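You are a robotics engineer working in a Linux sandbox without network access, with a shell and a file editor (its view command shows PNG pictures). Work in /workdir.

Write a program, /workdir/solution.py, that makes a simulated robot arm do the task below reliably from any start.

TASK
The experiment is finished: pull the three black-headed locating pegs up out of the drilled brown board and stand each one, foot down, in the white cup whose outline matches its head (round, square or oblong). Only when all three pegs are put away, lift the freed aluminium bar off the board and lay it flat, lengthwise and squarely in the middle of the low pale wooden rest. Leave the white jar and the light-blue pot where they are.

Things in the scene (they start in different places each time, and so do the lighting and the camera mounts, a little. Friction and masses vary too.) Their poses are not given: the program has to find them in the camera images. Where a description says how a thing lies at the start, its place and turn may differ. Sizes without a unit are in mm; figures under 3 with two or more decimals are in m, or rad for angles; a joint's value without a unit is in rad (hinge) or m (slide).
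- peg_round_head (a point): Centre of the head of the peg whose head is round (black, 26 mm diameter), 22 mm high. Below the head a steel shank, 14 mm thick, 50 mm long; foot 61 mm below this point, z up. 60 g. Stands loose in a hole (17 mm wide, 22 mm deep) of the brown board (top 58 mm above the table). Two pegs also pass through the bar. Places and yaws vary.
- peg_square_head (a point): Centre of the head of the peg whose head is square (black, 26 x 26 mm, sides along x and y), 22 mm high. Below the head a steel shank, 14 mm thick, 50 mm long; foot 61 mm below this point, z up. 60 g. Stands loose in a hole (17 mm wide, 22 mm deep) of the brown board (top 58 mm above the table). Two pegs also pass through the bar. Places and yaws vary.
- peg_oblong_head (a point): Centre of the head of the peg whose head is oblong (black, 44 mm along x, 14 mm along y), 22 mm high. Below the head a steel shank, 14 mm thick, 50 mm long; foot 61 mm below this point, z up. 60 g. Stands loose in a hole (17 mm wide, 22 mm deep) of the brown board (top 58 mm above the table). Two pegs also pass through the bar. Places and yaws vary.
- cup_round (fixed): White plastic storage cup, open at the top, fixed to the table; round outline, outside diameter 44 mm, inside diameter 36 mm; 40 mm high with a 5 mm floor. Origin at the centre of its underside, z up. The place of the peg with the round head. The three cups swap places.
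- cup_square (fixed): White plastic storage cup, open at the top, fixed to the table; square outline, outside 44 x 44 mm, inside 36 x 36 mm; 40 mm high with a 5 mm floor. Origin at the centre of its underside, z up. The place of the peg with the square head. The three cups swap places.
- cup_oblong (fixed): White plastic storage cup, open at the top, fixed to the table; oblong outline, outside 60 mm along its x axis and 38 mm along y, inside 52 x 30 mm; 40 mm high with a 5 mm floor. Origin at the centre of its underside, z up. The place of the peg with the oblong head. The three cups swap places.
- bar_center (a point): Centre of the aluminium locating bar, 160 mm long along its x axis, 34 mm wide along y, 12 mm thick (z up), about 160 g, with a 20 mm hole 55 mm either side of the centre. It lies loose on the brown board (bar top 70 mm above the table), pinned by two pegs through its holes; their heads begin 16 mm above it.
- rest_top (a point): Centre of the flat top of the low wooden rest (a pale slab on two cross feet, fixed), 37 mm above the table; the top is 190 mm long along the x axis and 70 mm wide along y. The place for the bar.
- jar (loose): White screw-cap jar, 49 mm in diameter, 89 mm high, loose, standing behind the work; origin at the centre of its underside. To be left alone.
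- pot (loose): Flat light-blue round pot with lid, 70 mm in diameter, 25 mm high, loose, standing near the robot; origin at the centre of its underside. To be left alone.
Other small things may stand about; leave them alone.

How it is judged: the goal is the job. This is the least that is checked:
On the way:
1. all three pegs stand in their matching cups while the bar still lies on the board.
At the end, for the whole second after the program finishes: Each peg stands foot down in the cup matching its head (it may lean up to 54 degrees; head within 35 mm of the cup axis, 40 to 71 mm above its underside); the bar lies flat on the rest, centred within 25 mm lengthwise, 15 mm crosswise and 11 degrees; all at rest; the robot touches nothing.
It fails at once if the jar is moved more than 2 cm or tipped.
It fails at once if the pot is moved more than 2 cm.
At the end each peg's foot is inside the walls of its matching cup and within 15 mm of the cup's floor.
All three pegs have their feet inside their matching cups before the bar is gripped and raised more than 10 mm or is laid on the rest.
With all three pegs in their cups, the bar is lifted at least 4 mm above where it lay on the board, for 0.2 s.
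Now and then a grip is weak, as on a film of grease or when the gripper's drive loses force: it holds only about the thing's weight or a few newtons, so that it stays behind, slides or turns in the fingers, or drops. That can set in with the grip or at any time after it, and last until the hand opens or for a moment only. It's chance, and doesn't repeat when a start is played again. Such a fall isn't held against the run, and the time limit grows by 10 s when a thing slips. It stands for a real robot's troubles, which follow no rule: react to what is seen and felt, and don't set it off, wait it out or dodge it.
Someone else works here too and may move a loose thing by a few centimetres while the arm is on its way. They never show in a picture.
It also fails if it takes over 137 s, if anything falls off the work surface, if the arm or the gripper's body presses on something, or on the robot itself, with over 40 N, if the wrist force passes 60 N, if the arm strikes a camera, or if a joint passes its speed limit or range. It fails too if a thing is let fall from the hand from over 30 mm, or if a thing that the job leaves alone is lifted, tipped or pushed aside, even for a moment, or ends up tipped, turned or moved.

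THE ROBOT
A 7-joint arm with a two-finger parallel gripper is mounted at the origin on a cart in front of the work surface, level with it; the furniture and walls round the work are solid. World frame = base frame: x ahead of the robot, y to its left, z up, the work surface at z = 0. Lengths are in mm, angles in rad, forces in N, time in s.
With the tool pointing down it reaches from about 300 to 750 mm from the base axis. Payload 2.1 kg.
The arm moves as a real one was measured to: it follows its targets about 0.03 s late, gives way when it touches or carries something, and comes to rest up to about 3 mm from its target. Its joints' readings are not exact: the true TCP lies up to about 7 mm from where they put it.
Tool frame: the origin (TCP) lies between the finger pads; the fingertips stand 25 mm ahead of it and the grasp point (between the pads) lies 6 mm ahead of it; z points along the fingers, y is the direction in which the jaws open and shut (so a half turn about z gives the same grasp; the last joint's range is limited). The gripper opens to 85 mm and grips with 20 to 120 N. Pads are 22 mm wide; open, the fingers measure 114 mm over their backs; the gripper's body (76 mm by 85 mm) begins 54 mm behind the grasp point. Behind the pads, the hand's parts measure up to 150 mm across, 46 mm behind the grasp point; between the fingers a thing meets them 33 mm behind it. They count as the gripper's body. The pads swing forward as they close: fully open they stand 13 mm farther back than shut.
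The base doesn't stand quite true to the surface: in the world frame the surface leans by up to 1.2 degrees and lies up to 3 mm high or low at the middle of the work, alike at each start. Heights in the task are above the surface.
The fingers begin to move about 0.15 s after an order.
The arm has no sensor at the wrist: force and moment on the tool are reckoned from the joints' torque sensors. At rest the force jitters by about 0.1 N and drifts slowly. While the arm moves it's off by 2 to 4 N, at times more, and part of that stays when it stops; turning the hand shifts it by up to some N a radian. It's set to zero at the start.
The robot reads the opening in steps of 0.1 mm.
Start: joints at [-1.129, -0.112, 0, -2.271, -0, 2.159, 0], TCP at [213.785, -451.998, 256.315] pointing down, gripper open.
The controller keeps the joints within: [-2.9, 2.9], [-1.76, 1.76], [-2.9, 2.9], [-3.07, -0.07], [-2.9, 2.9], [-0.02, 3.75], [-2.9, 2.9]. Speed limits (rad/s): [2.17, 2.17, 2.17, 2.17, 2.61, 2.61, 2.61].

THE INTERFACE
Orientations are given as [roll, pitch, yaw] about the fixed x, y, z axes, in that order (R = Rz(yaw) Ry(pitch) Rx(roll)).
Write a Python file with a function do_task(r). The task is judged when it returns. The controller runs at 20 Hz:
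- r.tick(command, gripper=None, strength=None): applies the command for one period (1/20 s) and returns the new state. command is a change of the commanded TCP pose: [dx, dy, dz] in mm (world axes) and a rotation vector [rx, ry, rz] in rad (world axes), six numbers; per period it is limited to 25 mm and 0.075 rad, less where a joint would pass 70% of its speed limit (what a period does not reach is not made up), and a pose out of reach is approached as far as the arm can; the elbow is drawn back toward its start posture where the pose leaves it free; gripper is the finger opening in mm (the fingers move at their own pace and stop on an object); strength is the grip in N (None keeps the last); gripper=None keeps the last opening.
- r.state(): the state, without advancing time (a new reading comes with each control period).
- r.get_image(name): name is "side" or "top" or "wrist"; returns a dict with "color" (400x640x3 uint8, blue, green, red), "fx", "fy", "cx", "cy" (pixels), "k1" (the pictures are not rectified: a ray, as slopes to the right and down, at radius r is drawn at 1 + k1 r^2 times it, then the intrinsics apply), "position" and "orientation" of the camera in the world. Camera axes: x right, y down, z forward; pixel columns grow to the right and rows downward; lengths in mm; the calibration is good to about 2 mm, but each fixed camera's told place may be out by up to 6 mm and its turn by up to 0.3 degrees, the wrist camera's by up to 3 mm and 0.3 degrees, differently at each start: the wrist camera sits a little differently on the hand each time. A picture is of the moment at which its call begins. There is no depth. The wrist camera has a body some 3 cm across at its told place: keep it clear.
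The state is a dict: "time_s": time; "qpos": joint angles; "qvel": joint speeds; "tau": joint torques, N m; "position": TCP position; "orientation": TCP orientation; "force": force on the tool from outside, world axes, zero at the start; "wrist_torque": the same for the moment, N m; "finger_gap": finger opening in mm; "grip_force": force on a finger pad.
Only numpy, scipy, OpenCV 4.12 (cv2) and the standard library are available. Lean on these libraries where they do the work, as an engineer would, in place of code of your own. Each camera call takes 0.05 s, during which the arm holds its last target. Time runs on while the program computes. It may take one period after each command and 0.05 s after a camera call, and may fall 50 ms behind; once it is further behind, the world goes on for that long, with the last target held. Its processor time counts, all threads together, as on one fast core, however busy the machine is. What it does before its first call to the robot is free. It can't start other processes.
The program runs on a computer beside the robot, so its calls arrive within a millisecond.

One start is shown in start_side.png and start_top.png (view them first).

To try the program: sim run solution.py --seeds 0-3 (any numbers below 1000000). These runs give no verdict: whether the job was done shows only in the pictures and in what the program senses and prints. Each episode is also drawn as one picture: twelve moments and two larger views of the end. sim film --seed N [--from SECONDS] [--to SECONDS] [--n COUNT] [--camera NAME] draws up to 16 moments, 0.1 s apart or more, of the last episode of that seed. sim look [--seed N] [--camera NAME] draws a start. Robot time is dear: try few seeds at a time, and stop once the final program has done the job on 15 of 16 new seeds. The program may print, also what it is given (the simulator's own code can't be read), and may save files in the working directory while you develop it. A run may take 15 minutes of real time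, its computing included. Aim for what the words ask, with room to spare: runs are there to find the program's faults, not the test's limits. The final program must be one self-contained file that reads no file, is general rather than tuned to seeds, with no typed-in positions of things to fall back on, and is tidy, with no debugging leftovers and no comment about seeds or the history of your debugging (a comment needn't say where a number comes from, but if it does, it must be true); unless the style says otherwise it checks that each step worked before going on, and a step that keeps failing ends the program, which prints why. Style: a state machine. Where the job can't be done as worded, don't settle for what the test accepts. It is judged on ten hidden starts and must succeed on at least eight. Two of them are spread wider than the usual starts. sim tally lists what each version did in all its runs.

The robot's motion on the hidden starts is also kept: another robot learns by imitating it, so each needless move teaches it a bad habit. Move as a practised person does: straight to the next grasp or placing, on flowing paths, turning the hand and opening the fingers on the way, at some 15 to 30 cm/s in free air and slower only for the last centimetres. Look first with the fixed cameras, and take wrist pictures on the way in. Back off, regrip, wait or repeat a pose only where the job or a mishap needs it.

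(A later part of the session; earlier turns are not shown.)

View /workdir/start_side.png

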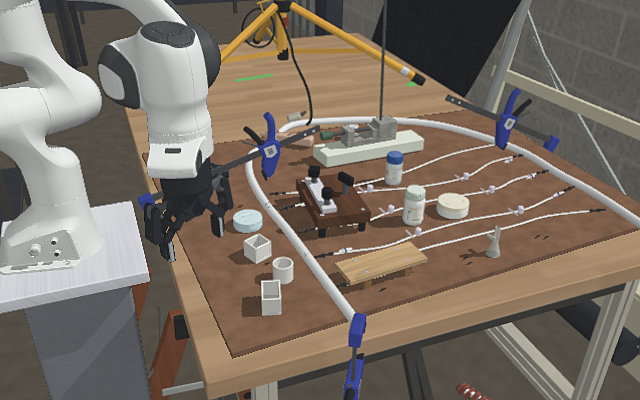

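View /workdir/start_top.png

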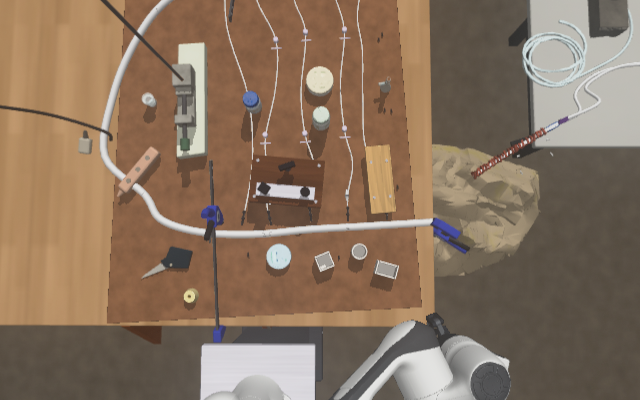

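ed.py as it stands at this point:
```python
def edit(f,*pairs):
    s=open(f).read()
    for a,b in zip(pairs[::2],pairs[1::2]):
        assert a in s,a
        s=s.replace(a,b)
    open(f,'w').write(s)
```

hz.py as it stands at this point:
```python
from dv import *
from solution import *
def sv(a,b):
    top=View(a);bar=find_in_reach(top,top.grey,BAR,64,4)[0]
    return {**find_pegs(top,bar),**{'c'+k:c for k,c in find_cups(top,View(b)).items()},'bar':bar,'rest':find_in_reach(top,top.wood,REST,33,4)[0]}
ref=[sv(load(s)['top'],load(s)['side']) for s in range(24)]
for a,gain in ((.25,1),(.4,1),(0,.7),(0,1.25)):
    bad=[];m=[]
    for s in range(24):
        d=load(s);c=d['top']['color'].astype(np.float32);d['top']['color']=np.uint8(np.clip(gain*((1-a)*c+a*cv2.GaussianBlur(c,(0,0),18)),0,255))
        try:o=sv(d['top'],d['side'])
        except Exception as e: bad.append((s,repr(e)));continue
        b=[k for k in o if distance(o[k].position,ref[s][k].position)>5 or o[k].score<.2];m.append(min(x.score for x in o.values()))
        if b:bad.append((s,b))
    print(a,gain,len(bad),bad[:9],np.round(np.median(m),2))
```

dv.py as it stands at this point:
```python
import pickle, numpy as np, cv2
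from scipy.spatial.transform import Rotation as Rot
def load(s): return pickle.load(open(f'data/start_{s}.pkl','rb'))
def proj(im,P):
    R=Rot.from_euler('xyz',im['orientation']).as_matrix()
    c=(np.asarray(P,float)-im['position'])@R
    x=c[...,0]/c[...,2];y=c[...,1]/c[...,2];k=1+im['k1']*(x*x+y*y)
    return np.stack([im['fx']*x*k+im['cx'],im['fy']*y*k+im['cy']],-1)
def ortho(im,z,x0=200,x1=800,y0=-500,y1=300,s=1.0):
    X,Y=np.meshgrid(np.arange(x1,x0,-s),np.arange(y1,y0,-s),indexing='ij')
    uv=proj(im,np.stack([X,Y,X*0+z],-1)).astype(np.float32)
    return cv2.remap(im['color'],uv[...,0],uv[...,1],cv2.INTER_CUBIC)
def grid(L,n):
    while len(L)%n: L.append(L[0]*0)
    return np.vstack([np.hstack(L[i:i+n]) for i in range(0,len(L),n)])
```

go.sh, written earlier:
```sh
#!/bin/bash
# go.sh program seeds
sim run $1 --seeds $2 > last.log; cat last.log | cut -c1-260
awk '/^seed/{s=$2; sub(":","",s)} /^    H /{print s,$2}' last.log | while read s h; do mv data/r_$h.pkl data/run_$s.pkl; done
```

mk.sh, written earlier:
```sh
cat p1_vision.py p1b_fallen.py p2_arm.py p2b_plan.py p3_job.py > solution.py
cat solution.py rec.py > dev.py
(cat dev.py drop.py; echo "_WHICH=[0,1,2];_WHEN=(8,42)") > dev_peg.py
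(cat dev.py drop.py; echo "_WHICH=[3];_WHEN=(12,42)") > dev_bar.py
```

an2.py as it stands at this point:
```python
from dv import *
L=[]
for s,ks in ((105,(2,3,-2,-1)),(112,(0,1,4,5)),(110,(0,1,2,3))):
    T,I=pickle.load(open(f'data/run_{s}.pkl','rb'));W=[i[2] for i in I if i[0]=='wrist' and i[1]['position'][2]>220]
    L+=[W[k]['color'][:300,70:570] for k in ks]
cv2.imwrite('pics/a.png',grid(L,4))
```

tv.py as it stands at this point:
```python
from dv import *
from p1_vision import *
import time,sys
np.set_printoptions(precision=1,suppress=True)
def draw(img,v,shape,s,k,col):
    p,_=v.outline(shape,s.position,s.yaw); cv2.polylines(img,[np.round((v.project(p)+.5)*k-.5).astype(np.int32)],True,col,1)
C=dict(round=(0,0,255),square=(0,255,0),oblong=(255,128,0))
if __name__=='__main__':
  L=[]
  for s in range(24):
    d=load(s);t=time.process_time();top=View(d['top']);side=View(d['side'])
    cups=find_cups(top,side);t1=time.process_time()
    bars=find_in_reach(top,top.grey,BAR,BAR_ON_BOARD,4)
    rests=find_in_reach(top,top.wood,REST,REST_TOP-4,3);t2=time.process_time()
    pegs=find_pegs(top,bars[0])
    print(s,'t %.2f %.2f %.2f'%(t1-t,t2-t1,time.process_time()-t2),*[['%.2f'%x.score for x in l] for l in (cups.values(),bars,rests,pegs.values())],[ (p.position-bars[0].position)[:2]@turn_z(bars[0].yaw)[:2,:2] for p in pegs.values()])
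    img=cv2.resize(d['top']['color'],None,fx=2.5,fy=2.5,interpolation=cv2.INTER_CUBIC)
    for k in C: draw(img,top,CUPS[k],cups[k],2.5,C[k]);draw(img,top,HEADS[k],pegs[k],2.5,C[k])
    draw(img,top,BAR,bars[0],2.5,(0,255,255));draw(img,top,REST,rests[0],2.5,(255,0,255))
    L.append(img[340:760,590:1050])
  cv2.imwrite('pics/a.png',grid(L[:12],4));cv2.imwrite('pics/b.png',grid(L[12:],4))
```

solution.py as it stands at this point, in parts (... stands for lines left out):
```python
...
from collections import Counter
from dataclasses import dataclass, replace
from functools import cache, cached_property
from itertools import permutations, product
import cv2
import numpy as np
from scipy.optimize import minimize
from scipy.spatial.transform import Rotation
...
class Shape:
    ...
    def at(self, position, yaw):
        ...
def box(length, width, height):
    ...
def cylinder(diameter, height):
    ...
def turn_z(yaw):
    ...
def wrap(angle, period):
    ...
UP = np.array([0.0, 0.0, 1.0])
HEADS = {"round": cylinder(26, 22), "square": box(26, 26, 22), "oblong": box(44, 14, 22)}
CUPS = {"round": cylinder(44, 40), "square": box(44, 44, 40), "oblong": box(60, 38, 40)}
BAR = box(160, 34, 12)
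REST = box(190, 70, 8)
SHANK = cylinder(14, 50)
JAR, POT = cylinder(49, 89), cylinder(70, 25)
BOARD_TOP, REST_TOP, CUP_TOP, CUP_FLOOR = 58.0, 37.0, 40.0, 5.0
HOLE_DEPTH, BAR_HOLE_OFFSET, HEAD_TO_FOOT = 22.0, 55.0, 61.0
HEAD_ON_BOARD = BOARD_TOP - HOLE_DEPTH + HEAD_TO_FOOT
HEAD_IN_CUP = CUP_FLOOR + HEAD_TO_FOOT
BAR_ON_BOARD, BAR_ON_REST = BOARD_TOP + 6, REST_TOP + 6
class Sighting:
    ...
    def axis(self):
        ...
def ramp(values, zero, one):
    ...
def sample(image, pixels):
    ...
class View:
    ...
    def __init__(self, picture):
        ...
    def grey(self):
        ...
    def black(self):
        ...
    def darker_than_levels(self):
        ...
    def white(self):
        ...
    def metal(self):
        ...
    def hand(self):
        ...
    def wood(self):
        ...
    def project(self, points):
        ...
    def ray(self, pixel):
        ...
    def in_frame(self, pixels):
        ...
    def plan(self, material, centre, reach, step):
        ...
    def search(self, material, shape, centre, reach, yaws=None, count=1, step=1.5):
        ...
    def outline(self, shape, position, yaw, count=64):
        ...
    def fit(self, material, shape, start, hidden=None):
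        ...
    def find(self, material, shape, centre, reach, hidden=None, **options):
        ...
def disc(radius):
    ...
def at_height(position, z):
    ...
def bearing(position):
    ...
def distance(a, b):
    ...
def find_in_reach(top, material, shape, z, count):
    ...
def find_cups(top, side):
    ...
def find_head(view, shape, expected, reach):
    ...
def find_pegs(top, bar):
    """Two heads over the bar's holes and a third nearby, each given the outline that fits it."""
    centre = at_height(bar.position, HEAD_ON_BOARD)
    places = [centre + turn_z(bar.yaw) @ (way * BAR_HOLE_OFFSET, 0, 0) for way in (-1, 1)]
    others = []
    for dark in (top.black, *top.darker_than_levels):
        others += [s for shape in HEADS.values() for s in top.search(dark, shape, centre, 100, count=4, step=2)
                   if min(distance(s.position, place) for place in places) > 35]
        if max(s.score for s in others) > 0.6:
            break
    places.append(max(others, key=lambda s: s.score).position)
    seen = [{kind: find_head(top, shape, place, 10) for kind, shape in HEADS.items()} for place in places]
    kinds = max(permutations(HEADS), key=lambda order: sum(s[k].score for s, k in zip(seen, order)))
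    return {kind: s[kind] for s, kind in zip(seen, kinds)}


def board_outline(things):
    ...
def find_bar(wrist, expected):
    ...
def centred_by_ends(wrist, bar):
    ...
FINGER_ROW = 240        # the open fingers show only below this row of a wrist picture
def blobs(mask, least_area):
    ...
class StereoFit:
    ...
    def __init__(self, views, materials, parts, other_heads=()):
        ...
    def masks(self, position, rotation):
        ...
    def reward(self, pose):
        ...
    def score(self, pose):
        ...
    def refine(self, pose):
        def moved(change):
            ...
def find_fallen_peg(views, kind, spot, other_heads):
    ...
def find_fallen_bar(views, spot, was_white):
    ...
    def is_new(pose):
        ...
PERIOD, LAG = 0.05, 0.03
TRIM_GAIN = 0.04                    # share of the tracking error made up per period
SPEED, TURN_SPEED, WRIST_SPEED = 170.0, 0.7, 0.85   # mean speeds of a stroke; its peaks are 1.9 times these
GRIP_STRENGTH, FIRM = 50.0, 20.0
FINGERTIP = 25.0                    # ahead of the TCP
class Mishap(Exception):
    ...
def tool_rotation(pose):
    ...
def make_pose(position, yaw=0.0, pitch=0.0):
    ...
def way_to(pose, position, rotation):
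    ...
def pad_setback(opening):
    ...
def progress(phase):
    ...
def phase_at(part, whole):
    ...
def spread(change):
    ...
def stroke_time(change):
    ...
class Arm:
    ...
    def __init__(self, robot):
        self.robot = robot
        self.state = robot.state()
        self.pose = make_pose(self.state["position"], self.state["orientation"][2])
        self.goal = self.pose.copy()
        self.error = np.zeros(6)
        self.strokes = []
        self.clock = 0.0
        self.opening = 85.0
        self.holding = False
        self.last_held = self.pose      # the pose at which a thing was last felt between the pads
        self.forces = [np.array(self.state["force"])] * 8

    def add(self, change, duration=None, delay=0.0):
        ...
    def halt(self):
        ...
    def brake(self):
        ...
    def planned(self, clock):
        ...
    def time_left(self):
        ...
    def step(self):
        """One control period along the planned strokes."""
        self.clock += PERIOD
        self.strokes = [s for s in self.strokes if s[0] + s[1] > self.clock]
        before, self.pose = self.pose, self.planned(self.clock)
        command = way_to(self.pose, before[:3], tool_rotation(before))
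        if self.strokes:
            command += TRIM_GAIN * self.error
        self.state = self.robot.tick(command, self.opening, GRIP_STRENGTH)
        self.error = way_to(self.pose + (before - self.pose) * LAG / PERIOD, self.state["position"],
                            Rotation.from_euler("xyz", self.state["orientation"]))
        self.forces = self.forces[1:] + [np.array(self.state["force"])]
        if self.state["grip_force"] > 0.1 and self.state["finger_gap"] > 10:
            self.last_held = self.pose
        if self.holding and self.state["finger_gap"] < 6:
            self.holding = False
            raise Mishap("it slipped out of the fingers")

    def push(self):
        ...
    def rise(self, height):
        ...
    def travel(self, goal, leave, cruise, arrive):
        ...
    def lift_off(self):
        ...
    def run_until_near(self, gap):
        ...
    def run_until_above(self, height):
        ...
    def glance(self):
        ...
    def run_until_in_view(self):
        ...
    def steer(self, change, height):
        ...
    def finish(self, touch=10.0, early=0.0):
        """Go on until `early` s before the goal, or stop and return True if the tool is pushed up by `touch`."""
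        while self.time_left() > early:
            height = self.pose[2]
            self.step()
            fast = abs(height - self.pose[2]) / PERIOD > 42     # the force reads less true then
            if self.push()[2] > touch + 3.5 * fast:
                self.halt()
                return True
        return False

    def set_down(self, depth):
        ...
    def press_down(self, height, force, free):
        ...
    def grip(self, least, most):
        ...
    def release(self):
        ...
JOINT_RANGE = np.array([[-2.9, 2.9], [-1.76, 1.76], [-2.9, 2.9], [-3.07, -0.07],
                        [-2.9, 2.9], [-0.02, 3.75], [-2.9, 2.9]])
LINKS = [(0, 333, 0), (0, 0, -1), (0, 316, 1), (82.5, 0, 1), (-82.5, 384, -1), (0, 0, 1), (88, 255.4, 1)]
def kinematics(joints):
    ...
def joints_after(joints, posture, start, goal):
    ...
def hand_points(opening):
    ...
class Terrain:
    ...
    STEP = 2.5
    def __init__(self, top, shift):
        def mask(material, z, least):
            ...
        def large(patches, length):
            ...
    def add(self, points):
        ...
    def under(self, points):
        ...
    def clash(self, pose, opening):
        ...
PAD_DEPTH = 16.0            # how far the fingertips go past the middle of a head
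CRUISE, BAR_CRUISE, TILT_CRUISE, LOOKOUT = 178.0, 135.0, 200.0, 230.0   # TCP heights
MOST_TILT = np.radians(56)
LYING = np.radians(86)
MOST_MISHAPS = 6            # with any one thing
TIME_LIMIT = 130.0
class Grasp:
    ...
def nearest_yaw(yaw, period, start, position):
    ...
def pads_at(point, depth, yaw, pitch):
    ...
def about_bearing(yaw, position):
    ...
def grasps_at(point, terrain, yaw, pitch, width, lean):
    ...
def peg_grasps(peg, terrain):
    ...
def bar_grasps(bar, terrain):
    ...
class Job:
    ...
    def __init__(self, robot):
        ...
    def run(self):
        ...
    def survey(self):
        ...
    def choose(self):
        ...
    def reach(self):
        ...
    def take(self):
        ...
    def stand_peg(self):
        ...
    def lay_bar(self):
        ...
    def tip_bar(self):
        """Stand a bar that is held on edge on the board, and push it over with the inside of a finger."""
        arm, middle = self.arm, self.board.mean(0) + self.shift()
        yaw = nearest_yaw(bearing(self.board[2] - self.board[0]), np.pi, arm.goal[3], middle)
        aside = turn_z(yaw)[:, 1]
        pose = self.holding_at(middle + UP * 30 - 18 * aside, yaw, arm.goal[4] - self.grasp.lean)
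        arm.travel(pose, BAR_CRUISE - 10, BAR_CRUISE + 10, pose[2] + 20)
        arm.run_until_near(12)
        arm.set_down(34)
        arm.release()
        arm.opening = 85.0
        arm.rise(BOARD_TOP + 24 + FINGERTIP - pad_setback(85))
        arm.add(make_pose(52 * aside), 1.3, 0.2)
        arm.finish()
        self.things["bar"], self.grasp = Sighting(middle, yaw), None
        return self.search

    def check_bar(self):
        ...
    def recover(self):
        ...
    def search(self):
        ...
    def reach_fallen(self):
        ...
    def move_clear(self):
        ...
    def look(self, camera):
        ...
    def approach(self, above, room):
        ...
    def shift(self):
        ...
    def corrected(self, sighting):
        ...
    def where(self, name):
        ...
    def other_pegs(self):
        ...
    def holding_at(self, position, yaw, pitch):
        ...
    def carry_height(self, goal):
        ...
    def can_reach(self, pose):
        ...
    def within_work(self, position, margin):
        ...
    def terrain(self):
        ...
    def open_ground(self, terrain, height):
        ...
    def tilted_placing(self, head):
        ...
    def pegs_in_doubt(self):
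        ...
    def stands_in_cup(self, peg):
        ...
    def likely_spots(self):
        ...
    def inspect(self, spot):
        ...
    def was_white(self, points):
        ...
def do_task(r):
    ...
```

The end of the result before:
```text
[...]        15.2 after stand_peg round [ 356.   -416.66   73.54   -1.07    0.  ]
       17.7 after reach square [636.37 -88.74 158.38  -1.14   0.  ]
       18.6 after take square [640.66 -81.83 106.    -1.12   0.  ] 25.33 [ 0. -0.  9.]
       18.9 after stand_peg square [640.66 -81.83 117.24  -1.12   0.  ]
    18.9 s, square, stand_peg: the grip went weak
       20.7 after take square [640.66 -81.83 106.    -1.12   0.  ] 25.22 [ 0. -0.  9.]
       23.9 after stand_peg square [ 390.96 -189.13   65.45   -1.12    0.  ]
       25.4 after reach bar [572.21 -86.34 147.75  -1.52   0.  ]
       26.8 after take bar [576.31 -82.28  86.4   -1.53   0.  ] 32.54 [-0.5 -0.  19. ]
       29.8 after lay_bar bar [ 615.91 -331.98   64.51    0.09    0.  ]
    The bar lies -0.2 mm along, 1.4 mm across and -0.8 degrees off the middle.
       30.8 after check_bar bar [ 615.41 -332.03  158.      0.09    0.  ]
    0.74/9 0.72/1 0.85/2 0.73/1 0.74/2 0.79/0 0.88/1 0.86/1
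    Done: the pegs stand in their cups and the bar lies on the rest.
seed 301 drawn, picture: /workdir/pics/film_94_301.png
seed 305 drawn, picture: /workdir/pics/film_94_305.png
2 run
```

```bash
cd /workdir; python3 - <<'E'
from ed import edit
s=open('p1_vision.py').read()
a=s.index("    seen = [{kind: find_head");b=s.index("    kinds = max(")
s=s[:a]+'''    seen = []
    for place in places:
        fits = {kind: top.find(top.black, shape, place, 10)[0] for kind, shape in HEADS.items()}
        if max(fit.score for fit in fits.values()) < 0.6:
            fits = {kind: find_head(top, shape, place, 10) for kind, shape in HEADS.items()}
        seen.append(fits)
'''+s[b:]
open('p1_vision.py','w').write(s)
edit('p3_job.py',"52 * aside","59 * aside")
E
sh mk.sh; python3 hz.py; sim run solution.py --seeds 1000-1007 | tee f1.log | grep -v printed:; sim run solution.py --seeds 1008-1015 | tee f2.log | grep -v printed:
```

```text
0.25 1 0 [] 0.72
0.4 1 0 [] 0.68
0 0.7 0 [] 0.73
0 1.25 0 [] 0.75
seed 1000: ran (27.75 s, 0.25 s of it while the program computed)
  peaks (forces smoothed over 0.04 s; joint_speed as a share of its limit): {'wrist_N': 9.82, 'joint_speed': 0.44}
    The bar lies 2.7 mm along, 1.2 mm across and -0.1 degrees off the middle.
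    Done: the pegs stand in their cups and the bar lies on the rest.
seed 1001: ran (28.04 s, 0.24 s of it while the program computed)
  peaks (forces smoothed over 0.04 s; joint_speed as a share of its limit): {'wrist_N': 11.05, 'joint_speed': 0.6}
    14.9 s, round, stand_peg: the grip went weak
    The bar lies -1.1 mm along, -1.3 mm across and -0.8 degrees off the middle.
    Done: the pegs stand in their cups and the bar lies on the rest.
seed 1002: ran (26.76 s, 0.21 s of it while the program computed)
  peaks (forces smoothed over 0.04 s; joint_speed as a share of its limit): {'wrist_N': 13.85, 'joint_speed': 0.6}
    The bar lies -0.6 mm along, 0.7 mm across and -0.3 degrees off the middle.
    Done: the pegs stand in their cups and the bar lies on the rest.
seed 1003: ran (26.71 s, 0.21 s of it while the program computed)
  peaks (forces smoothed over 0.04 s; joint_speed as a share of its limit): {'wrist_N': 10.19, 'joint_speed': 0.58}
    The bar lies -4.9 mm along, -1.1 mm across and -0.6 degrees off the middle.
    Done: the pegs stand in their cups and the bar lies on the rest.
seed 1004: ran (27.06 s, 0.21 s of it while the program computed)
  peaks (forces smoothed over 0.04 s; joint_speed as a share of its limit): {'wrist_N': 11.9, 'joint_speed': 0.6}
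    The bar lies 3.5 mm along, 2.6 mm across and -0.9 degrees off the middle.
    Done: the pegs stand in their cups and the bar lies on the rest.
seed 1005: ran (27.86 s, 0.21 s of it while the program computed)
  peaks (forces smoothed over 0.04 s; joint_speed as a share of its limit): {'wrist_N': 11.49, 'joint_speed': 0.6}
    The bar lies 2.0 mm along, 2.9 mm across and -0.7 degrees off the middle.
    Done: the pegs stand in their cups and the bar lies on the rest.
seed 1006: ran (29.29 s, 0.19 s of it while the program computed)
  peaks (forces smoothed over 0.04 s; joint_speed as a share of its limit): {'wrist_N': 15.47, 'joint_speed': 0.39}
    3.9 s, square, stand_peg: the grip went weak
    The bar lies -2.6 mm along, -0.6 mm across and 0.5 degrees off the middle.
    Done: the pegs stand in their cups and the bar lies on the rest.
seed 1007: ran (28.54 s, 0.24 s of it while the program computed)
  peaks (forces smoothed over 0.04 s; joint_speed as a share of its limit): {'wrist_N': 10.1, 'joint_speed': 0.59}
    The bar lies 0.7 mm along, 2.7 mm across and -0.7 degrees off the middle.
    Done: the pegs stand in their cups and the bar lies on the rest.
seed 1000 drawn, picture: /workdir/pics/film_102_1000.png
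seed 1001 drawn, picture: /workdir/pics/film_102_1001.png
seed 1002 drawn, picture: /workdir/pics/film_102_1002.png
seed 1003 drawn, picture: /workdir/pics/film_102_1003.png
seed 1004 drawn, picture: /workdir/pics/film_102_1004.png
seed 1005 drawn, picture: /workdir/pics/film_102_1005.png
seed 1006 drawn, picture: /workdir/pics/film_102_1006.png
seed 1007 drawn, picture: /workdir/pics/film_102_1007.png
8 run
seed 1008: ran (26.87 s, 0.23 s of it while the program computed)
  peaks (forces smoothed over 0.04 s; joint_speed as a share of its limit): {'wrist_N': 11.89, 'joint_speed': 0.6}
    The bar lies -1.9 mm along, 0.4 mm across and -0.7 degrees off the middle.
    Done: the pegs stand in their cups and the bar lies on the rest.
seed 1009: ran (26.23 s, 0.23 s of it while the program computed)
  peaks (forces smoothed over 0.04 s; joint_speed as a share of its limit): {'wrist_N': 9.61, 'joint_speed': 0.61}
    The bar lies -1.4 mm along, -2.5 mm across and -0.4 degrees off the middle.
    Done: the pegs stand in their cups and the bar lies on the rest.
seed 1010: ran (26.37 s, 0.23 s of it while the program computed)
  peaks (forces smoothed over 0.04 s; joint_speed as a share of its limit): {'wrist_N': 10.85, 'joint_speed': 0.61}
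    The bar lies 2.6 mm along, -1.0 mm across and -0.6 degrees off the middle.
    Done: the pegs stand in their cups and the bar lies on the rest.
seed 1011: ran (26.58 s, 0.23 s of it while the program computed)
  peaks (forces smoothed over 0.04 s; joint_speed as a share of its limit): {'wrist_N': 9.44, 'joint_speed': 0.52}
    The bar lies 1.0 mm along, 0.9 mm across and -0.3 degrees off the middle.
    Done: the pegs stand in their cups and the bar lies on the rest.
seed 1012: ran (27.06 s, 0.21 s of it while the program computed)
  peaks (forces smoothed over 0.04 s; joint_speed as a share of its limit): {'wrist_N': 11.6, 'joint_speed': 0.61}
    The bar lies 4.2 mm along, 2.2 mm across and -0.7 degrees off the middle.
    Done: the pegs stand in their cups and the bar lies on the rest.
seed 1013: ran (26.97 s, 0.22 s of it while the program computed)
  peaks (forces smoothed over 0.04 s; joint_speed as a share of its limit): {'wrist_N': 9.97, 'joint_speed': 0.61}
    The bar lies -1.5 mm along, -2.0 mm across and -0.6 degrees off the middle.
    Done: the pegs stand in their cups and the bar lies on the rest.
seed 1014: ran (27.96 s, 0.21 s of it while the program computed)
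  peaks (forces smoothed over 0.04 s; joint_speed as a share of its limit): {'wrist_N': 9.04, 'joint_speed': 0.37}
    The bar lies 3.5 mm along, 2.4 mm across and -0.2 degrees off the middle.
    Done: the pegs stand in their cups and the bar lies on the rest.
seed 1015: ran (28.85 s, 0.25 s of it while the program computed)
  peaks (forces smoothed over 0.04 s; joint_speed as a share of its limit): {'wrist_N': 13.06, 'joint_speed': 0.59}
    10.1 s, round, stand_peg: the grip went weak
    The bar lies 2.1 mm along, -0.7 mm across and -0.7 degrees off the middle.
    Done: the pegs stand in their cups and the bar lies on the rest.
seed 1008 drawn, picture: /workdir/pics/film_110_1008.png
seed 1009 drawn, picture: /workdir/pics/film_110_1009.png
seed 1010 drawn, picture: /workdir/pics/film_110_1010.png
seed 1011 drawn, picture: /workdir/pics/film_110_1011.png
seed 1012 drawn, picture: /workdir/pics/film_110_1012.png
seed 1013 drawn, picture: /workdir/pics/film_110_1013.png
seed 1014 drawn, picture: /workdir/pics/film_110_1014.png
seed 1015 drawn, picture: /workdir/pics/film_110_1015.png
8 run
```

```bash
cd /workdir; python3 - <<'E'
from dv import *
import glob
L=[]
for s in range(1000,1016):
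    im=cv2.imread(glob.glob(f'pics/film_*_{s}.png')[0])
    L.append(np.hstack([cv2.resize(im[545:640,970:1105],(426,300),interpolation=cv2.INTER_CUBIC),cv2.resize(im[870:1030,860:990],(240,300),interpolation=cv2.INTER_CUBIC)]))
cv2.imwrite('pics/a.png',grid(L[:9],3));cv2.imwrite('pics/b.png',grid(L[9:],3))
E
sim tally | cut -c1-260; grep -n -i "seed\|open(\|pickle\|debug" solution.py; wc -l solution.py; sed -n 1,22p solution.py
```

View /workdir/pics/a.png

View /workdir/pics/b.png

```text
versions 1-6: 51 runs
version 7, dev_peg.py: 5 runs, on seeds 100-102,106,108; peak wrist force 19 N, highest fall 82 mm, largest shift of a thing to be left alone 0 mm
version 8, dev_peg.py: 5 runs, on seeds 100-101,104-106; peak wrist force 34 N, highest fall 90 mm, largest shift of a thing to be left alone 0 mm
version 9, dev_bar.py: 4 runs, on seeds 110-113; peak wrist force 38 N, highest fall 44 mm, largest shift of a thing to be left alone 0 mm
version 10, dev.py: 8 runs, on seeds 200-207; peak wrist force 16 N, highest fall 0 mm, largest shift of a thing to be left alone 0 mm
version 11, dev_mv.py: 4 runs, on seeds 210-213; peak wrist force 11 N, highest fall 0 mm, largest shift of a thing to be left alone 0 mm
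version 12, dev_mv.py: 4 runs, on seeds 211-214; peak wrist force 14 N, highest fall 0 mm, largest shift of a thing to be left alone 0 mm
version 13, dev_peg.py: 6 runs, on seeds 300-305; peak wrist force 24 N, highest fall 78 mm, largest shift of a thing to be left alone 0 mm
version 14, dev_tip.py: 1 runs, on seeds 306; peak wrist force 11 N, highest fall 31 mm, largest shift of a thing to be left alone 0 mm
version 15, dev_bar.py: 3 runs, on seeds 307-309; peak wrist force 32 N, highest fall 44 mm, largest shift of a thing to be left alone 0 mm
version 16, dev_bar.py: 1 runs, on seeds 307; peak wrist force 17 N, highest fall 44 mm, largest shift of a thing to be left alone 0 mm
version 17, dev.py: 2 runs, on seeds 301,305; peak wrist force 13 N, highest fall 0 mm, largest shift of a thing to be left alone 0 mm
version 18, solution.py as it stands: 16 runs, on seeds 1000-1015; peak wrist force 16 N, highest fall 0 mm, largest shift of a thing to be left alone 0 mm
1297 solution.py
"""Put three locating pegs in their matching cups, then lay the freed bar on the wooden rest.

The fixed cameras give the layout, and wrist pictures taken on the way in correct each grasp and
placing. The job is a state machine (class Job). Lengths are in mm, angles in rad, forces in N.
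"""
from collections import Counter
from dataclasses import dataclass, replace
from functools import cache, cached_property
from itertools import permutations, product

import cv2
import numpy as np
from scipy.optimize import minimize
from scipy.spatial.transform import Rotation

cv2.setNumThreads(1)


# ---------------------------------------------------------------- the things

@dataclass
class Shape:
```

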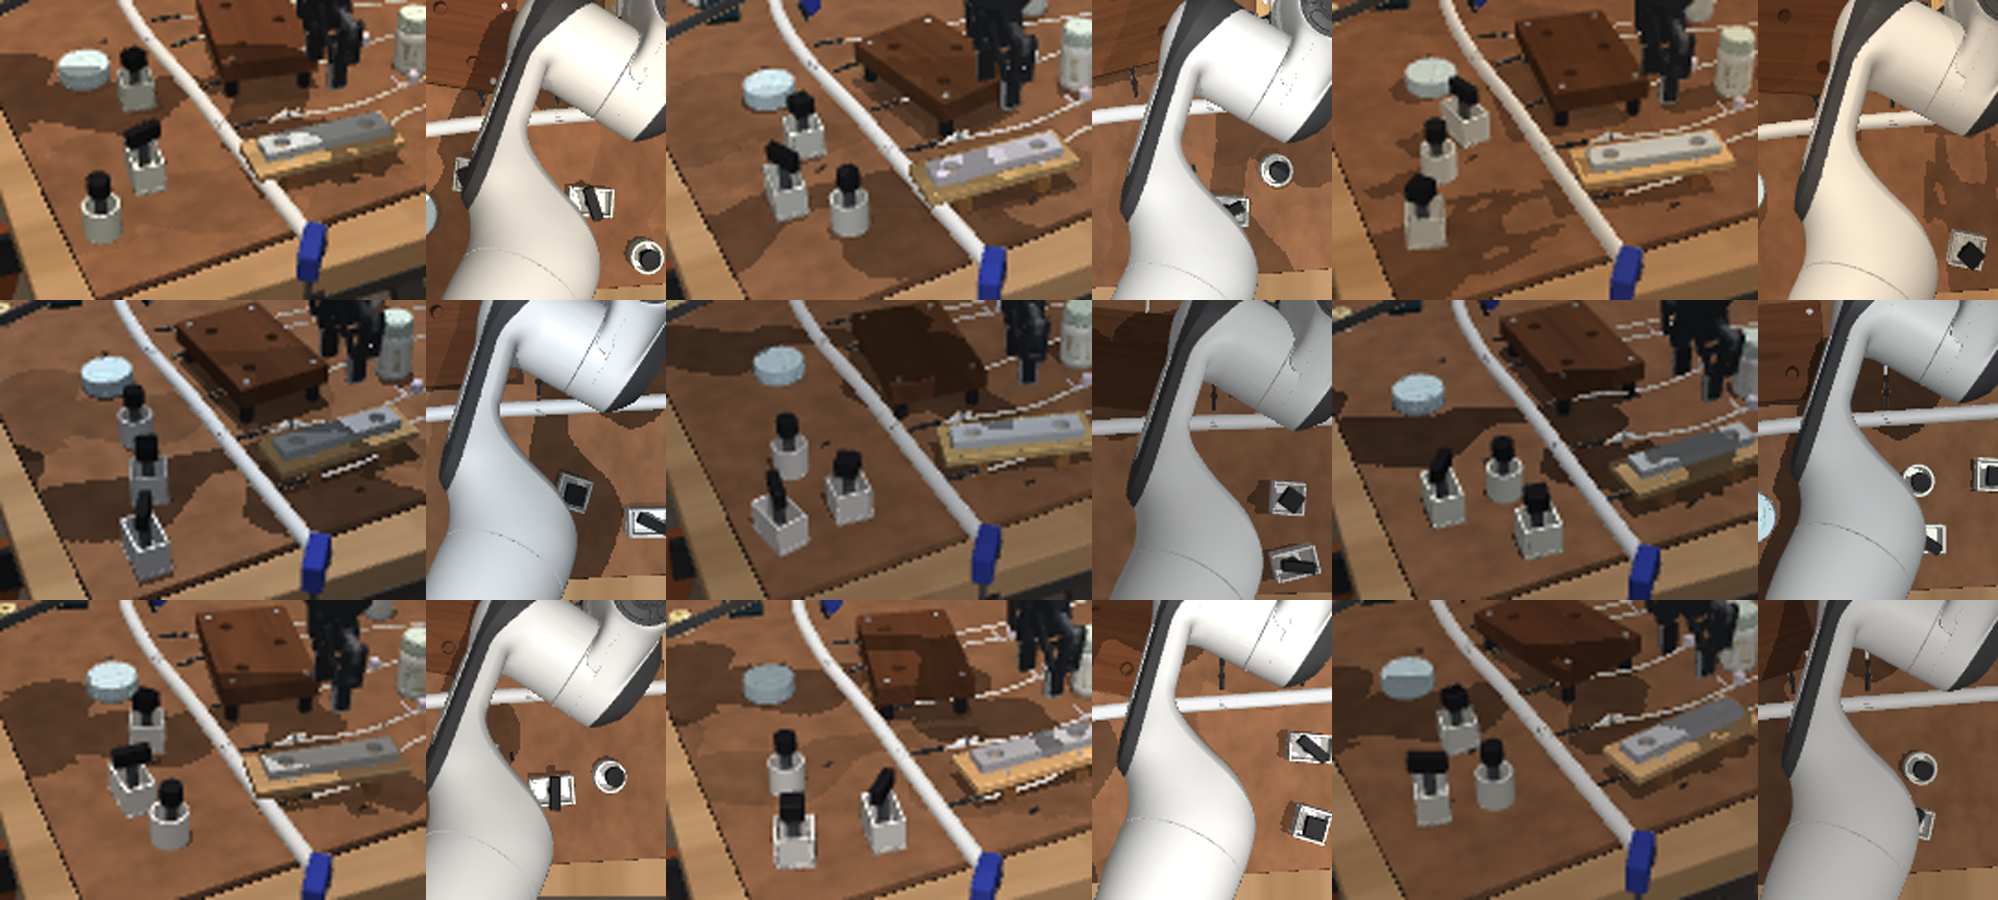

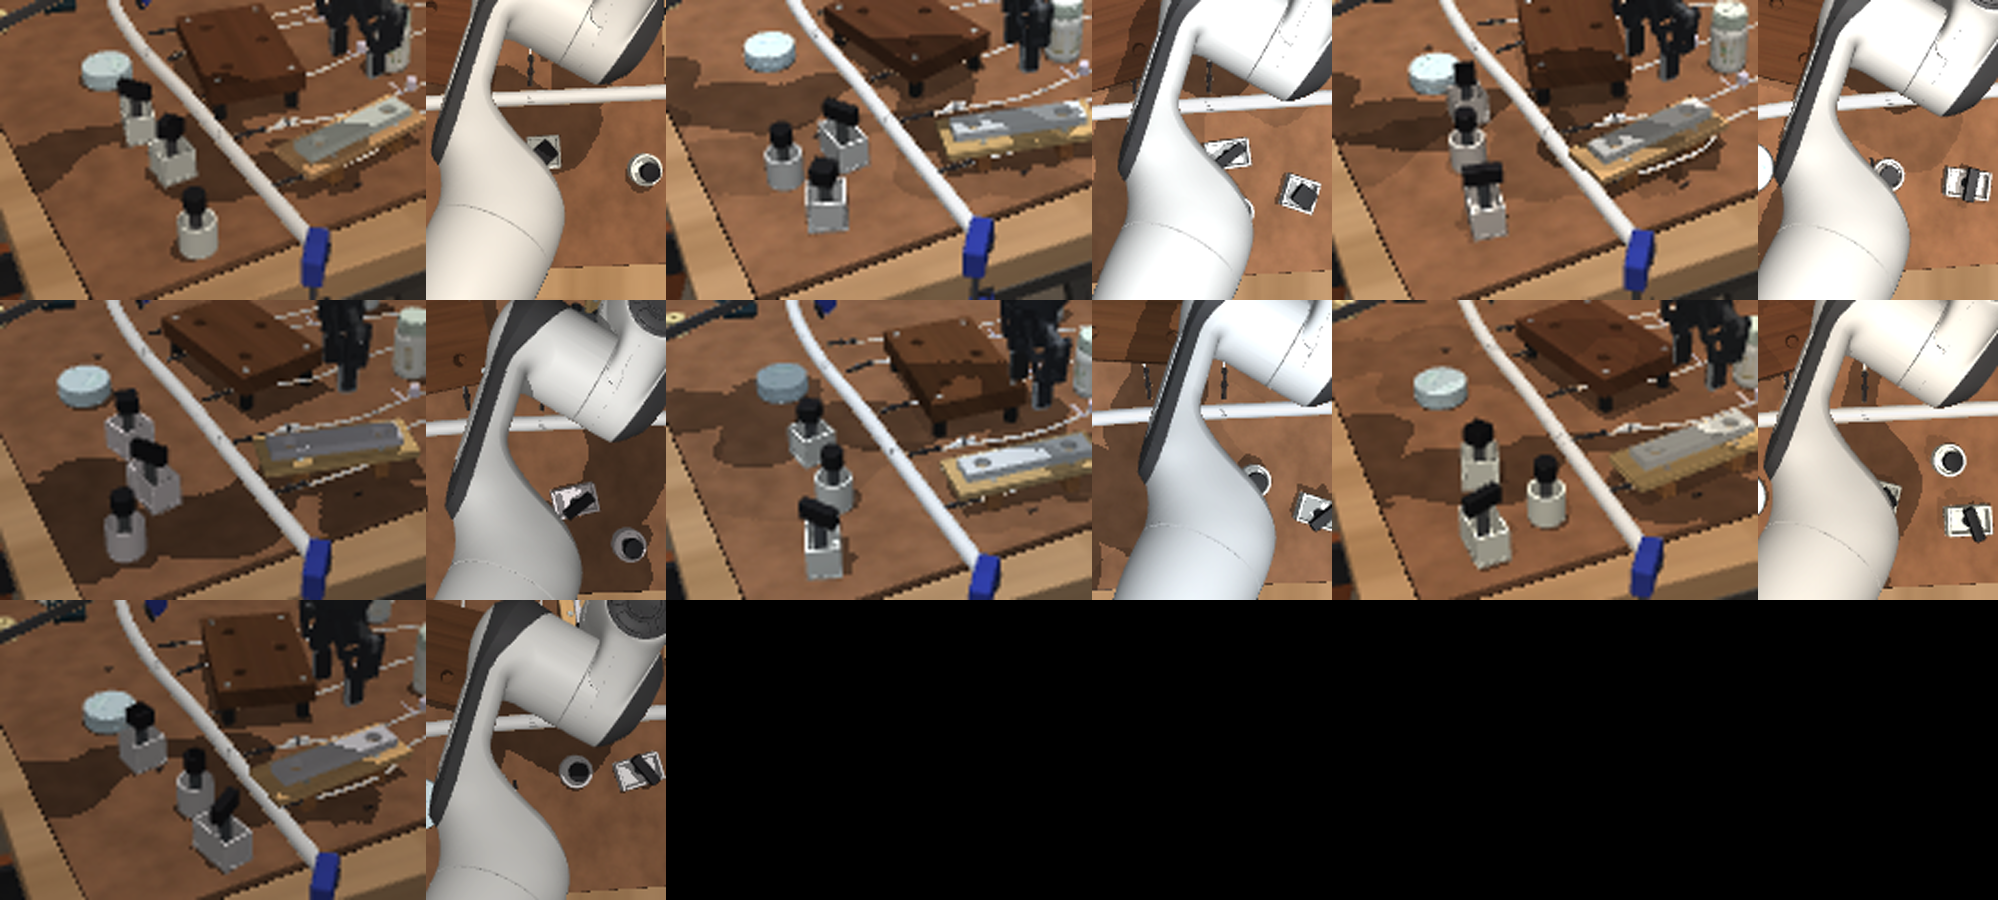

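```bash
cd /workdir; python3 - <<'E'
from dv import *
for s in (306,307):
    T,I=pickle.load(open(f'data/run_{s}.pkl','rb'))
    R=[k for k in range(1,len(T)) if T[k-1][1]==0 and T[k][1]>0]
    print(s,[(round(T[k][2]['time_s'],1),round(T[k][2]['position'][2])) for k in R])
    if s==306:
        print(' '.join('[z%.0f v%.0f F%.1f]'%(x[2]['position'][2],x[0][2]*20,x[2]['force'][2]) for x in T[R[3]-22:R[3]+1]))
E
```

```text
306 [(6.1, 75), (11.6, 75), (17.5, 75), (21.5, 132), (31.6, 66)]
[z85 v-31 F-0.7] [z84 v-32 F-0.6] [z82 v-32 F-0.5] [z81 v-32 F20.1] [z81 v8 F3.2] [z82 v38 F3.3] [z84 v53 F0.8] [z85 v38 F-1.2] [z86 v9 F-1.9] [z86 v0 F-2.7] [z86 v3 F-3.5] [z86 v19 F-3.3] [z86 v44 F-4.4] [z87 v73 F-5.4] [z90 v102 F-6.6] [z95 v125 F-6.6] [z103 v138 F-6.4] [z112 v134 F-4.8] [z120 v115 F-3.1] [z127 v84 F-1.9] [z131 v45 F-1.8] [z133 v5 F-1.2] [z132 v0 F-1.4]
307 [(7.1, 75), (13.5, 75), (19.7, 75), (24.2, 135), (24.9, 113), (33.9, 110), (42.1, 105), (52.0, 67)]
```

```bash
cd /workdir; python3 - <<'E'
from ed import edit
edit('p2_arm.py','''            if self.push()[2] > touch + 3.5 * fast:''','''            turning_back = self.clock - self.rose_at < 0.5      # and it swings at the top of a lift
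            if self.push()[2] > touch + 3.5 * fast + 8 * turning_back:''',
"        self.clock = 0.0\n","        self.clock = 0.0\n        self.rose_at = -np.inf          # when the tool last moved up\n",
"        command = way_to(self.pose, before","        if self.pose[2] > before[2] + 1:\n            self.rose_at = self.clock\n        command = way_to(self.pose, before")
E
sed -n '/^_tk=/,$p' dev_tip.py > tip.py; sh mk.sh; cat dev.py tip.py > dev_tip.py; ./go.sh dev_tip.py 306 | grep -v drawn;  sim tally | tail -2
sim run solution.py --seeds 2000-2015 | tee f3.log | grep -v "printed:\|drawn" | sed 's/peaks (.*limit)://'; sim tally | tail -1
python3 - <<'E'
from dv import *
import glob
L=[cv2.resize(cv2.imread(glob.glob(f'pics/film_*_{s}.png')[0])[545:640,975:1120],(490,320),interpolation=cv2.INTER_CUBIC) for s in range(2000,2016)]
cv2.imwrite('pics/a.png',grid(L,4))
E
```

View /workdir/pics/a.png

```text
seed 306: ran (35.73 s, 1.48 s of it while the program computed)
  peaks (forces smoothed over 0.04 s; joint_speed as a share of its limit): {'wrist_N': 11.55, 'joint_speed': 0.6}
    The bar lies -2.6 mm along, 0.3 mm across and -0.4 degrees off the middle.
    0.82/5 0.77/1 0.81/2 0.76/1 0.77/1 0.70/2 0.89/1 0.85/3
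    Done: the pegs stand in their cups and the bar lies on the rest.
1 run
version 19, dev_tip.py: 1 runs, on seeds 306; peak wrist force 12 N, highest fall 0 mm, largest shift of a thing to be left alone 0 mm
The program as it stands hasn't run.
seed 2000: ran (28.88 s, 0.23 s of it while the program computed)
   {'wrist_N': 9.27, 'joint_speed': 0.6}
    15.8 s, round, stand_peg: the grip went weak
    The bar lies 1.6 mm along, 0.6 mm across and -0.6 degrees off the middle.
    Done: the pegs stand in their cups and the bar lies on the rest.
seed 2001: ran (27.26 s, 0.26 s of it while the program computed)
   {'wrist_N': 10.09, 'joint_speed': 0.62}
    The bar lies -5.2 mm along, -1.5 mm across and -0.7 degrees off the middle.
    Done: the pegs stand in their cups and the bar lies on the rest.
seed 2002: ran (29.64 s, 0.24 s of it while the program computed)
   {'wrist_N': 8.55, 'joint_speed': 0.6}
    The bar lies 0.0 mm along, -0.9 mm across and -0.0 degrees off the middle.
    Done: the pegs stand in their cups and the bar lies on the rest.
seed 2003: ran (26.5 s, 0.25 s of it while the program computed)
   {'wrist_N': 10.96, 'joint_speed': 0.61}
    The bar lies 1.8 mm along, 0.7 mm across and -0.5 degrees off the middle.
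    Done: the pegs stand in their cups and the bar lies on the rest.
seed 2004: ran (28.08 s, 0.18 s of it while the program computed)
   {'wrist_N': 10.74, 'joint_speed': 0.6}
    3.9 s, square, stand_peg: the grip went weak
    The bar lies 1.5 mm along, -1.0 mm across and -0.4 degrees off the middle.
    Done: the pegs stand in their cups and the bar lies on the rest.
seed 2005: ran (26.95 s, 0.2 s of it while the program computed)
   {'wrist_N': 11.25, 'joint_speed': 0.6}
    The bar lies 1.8 mm along, 1.2 mm across and -0.6 degrees off the middle.
    Done: the pegs stand in their cups and the bar lies on the rest.
seed 2006: ran (28.0 s, 0.2 s of it while the program computed)
   {'wrist_N': 9.0, 'joint_speed': 0.63}
    The bar lies -0.7 mm along, -1.7 mm across and -0.7 degrees off the middle.
    Done: the pegs stand in their cups and the bar lies on the rest.
seed 2007: ran (30.64 s, 0.24 s of it while the program computed)
   {'wrist_N': 8.98, 'joint_speed': 0.42}
    15.9 s, oblong, stand_peg: the grip went weak
    The bar lies -3.8 mm along, -1.8 mm across and 0.0 degrees off the middle.
    Done: the pegs stand in their cups and the bar lies on the rest.
seed 2008: ran (27.78 s, 0.18 s of it while the program computed)
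   {'wrist_N': 12.13, 'joint_speed': 0.6}
    The bar lies 2.4 mm along, 1.7 mm across and -0.7 degrees off the middle.
    Done: the pegs stand in their cups and the bar lies on the rest.
seed 2009: ran (27.5 s, 0.2 s of it while the program computed)
   {'wrist_N': 9.24, 'joint_speed': 0.37}
    The bar lies -1.2 mm along, -3.1 mm across and -0.0 degrees off the middle.
    Done: the pegs stand in their cups and the bar lies on the rest.
seed 2010: ran (28.1 s, 0.2 s of it while the program computed)
   {'wrist_N': 18.76, 'joint_speed': 0.33}
    The bar lies 0.8 mm along, 1.3 mm across and -0.2 degrees off the middle.
    Done: the pegs stand in their cups and the bar lies on the rest.
seed 2011: ran (26.79 s, 0.19 s of it while the program computed)
   {'wrist_N': 8.56, 'joint_speed': 0.58}
    The bar lies -1.9 mm along, -2.5 mm across and -0.6 degrees off the middle.
    Done: the pegs stand in their cups and the bar lies on the rest.
seed 2012: ran (26.36 s, 0.21 s of it while the program computed)
   {'wrist_N': 10.71, 'joint_speed': 0.57}
    The bar lies 1.8 mm along, 1.9 mm across and -0.5 degrees off the middle.
    Done: the pegs stand in their cups and the bar lies on the rest.
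seed 2013: ran (25.63 s, 0.23 s of it while the program computed)
   {'wrist_N': 10.52, 'joint_speed': 0.6}
    The bar lies 0.8 mm along, -2.2 mm across and -0.6 degrees off the middle.
    Done: the pegs stand in their cups and the bar lies on the rest.
seed 2014: ran (27.91 s, 0.21 s of it while the program computed)
   {'wrist_N': 12.08, 'joint_speed': 0.44}
    The bar lies 3.4 mm along, 2.7 mm across and 0.1 degrees off the middle.
    Done: the pegs stand in their cups and the bar lies on the rest.
seed 2015: ran (26.57 s, 0.22 s of it while the program computed)
   {'wrist_N': 9.17, 'joint_speed': 0.59}
    The bar lies -2.5 mm along, -1.6 mm across and -0.6 degrees off the middle.
    Done: the pegs stand in their cups and the bar lies on the rest.
16 run
version 20, solution.py as it stands: 16 runs, on seeds 2000-2015; peak wrist force 19 N, highest fall 0 mm, largest shift of a thing to be left alone 0 mm
```

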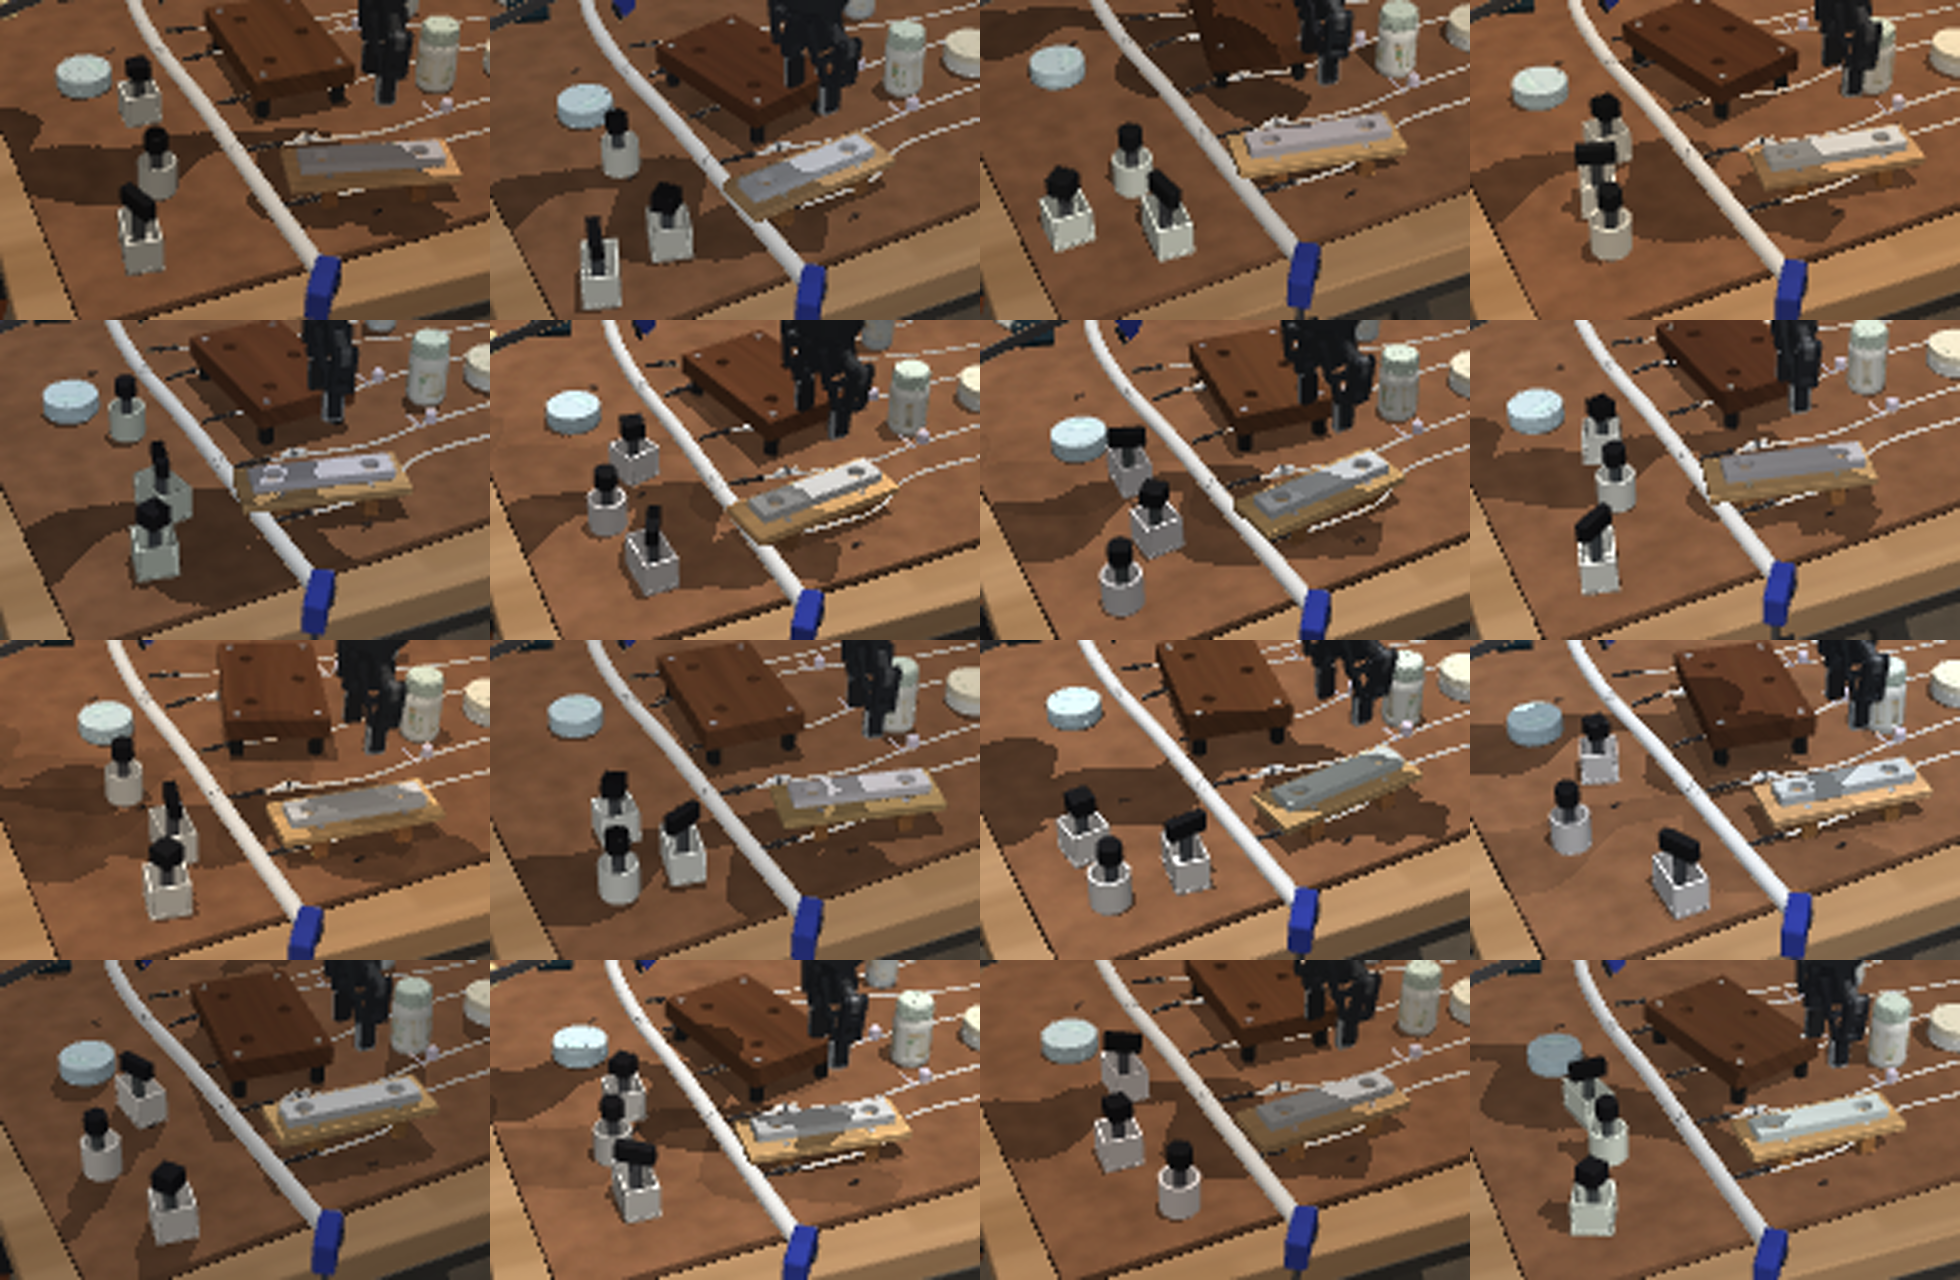

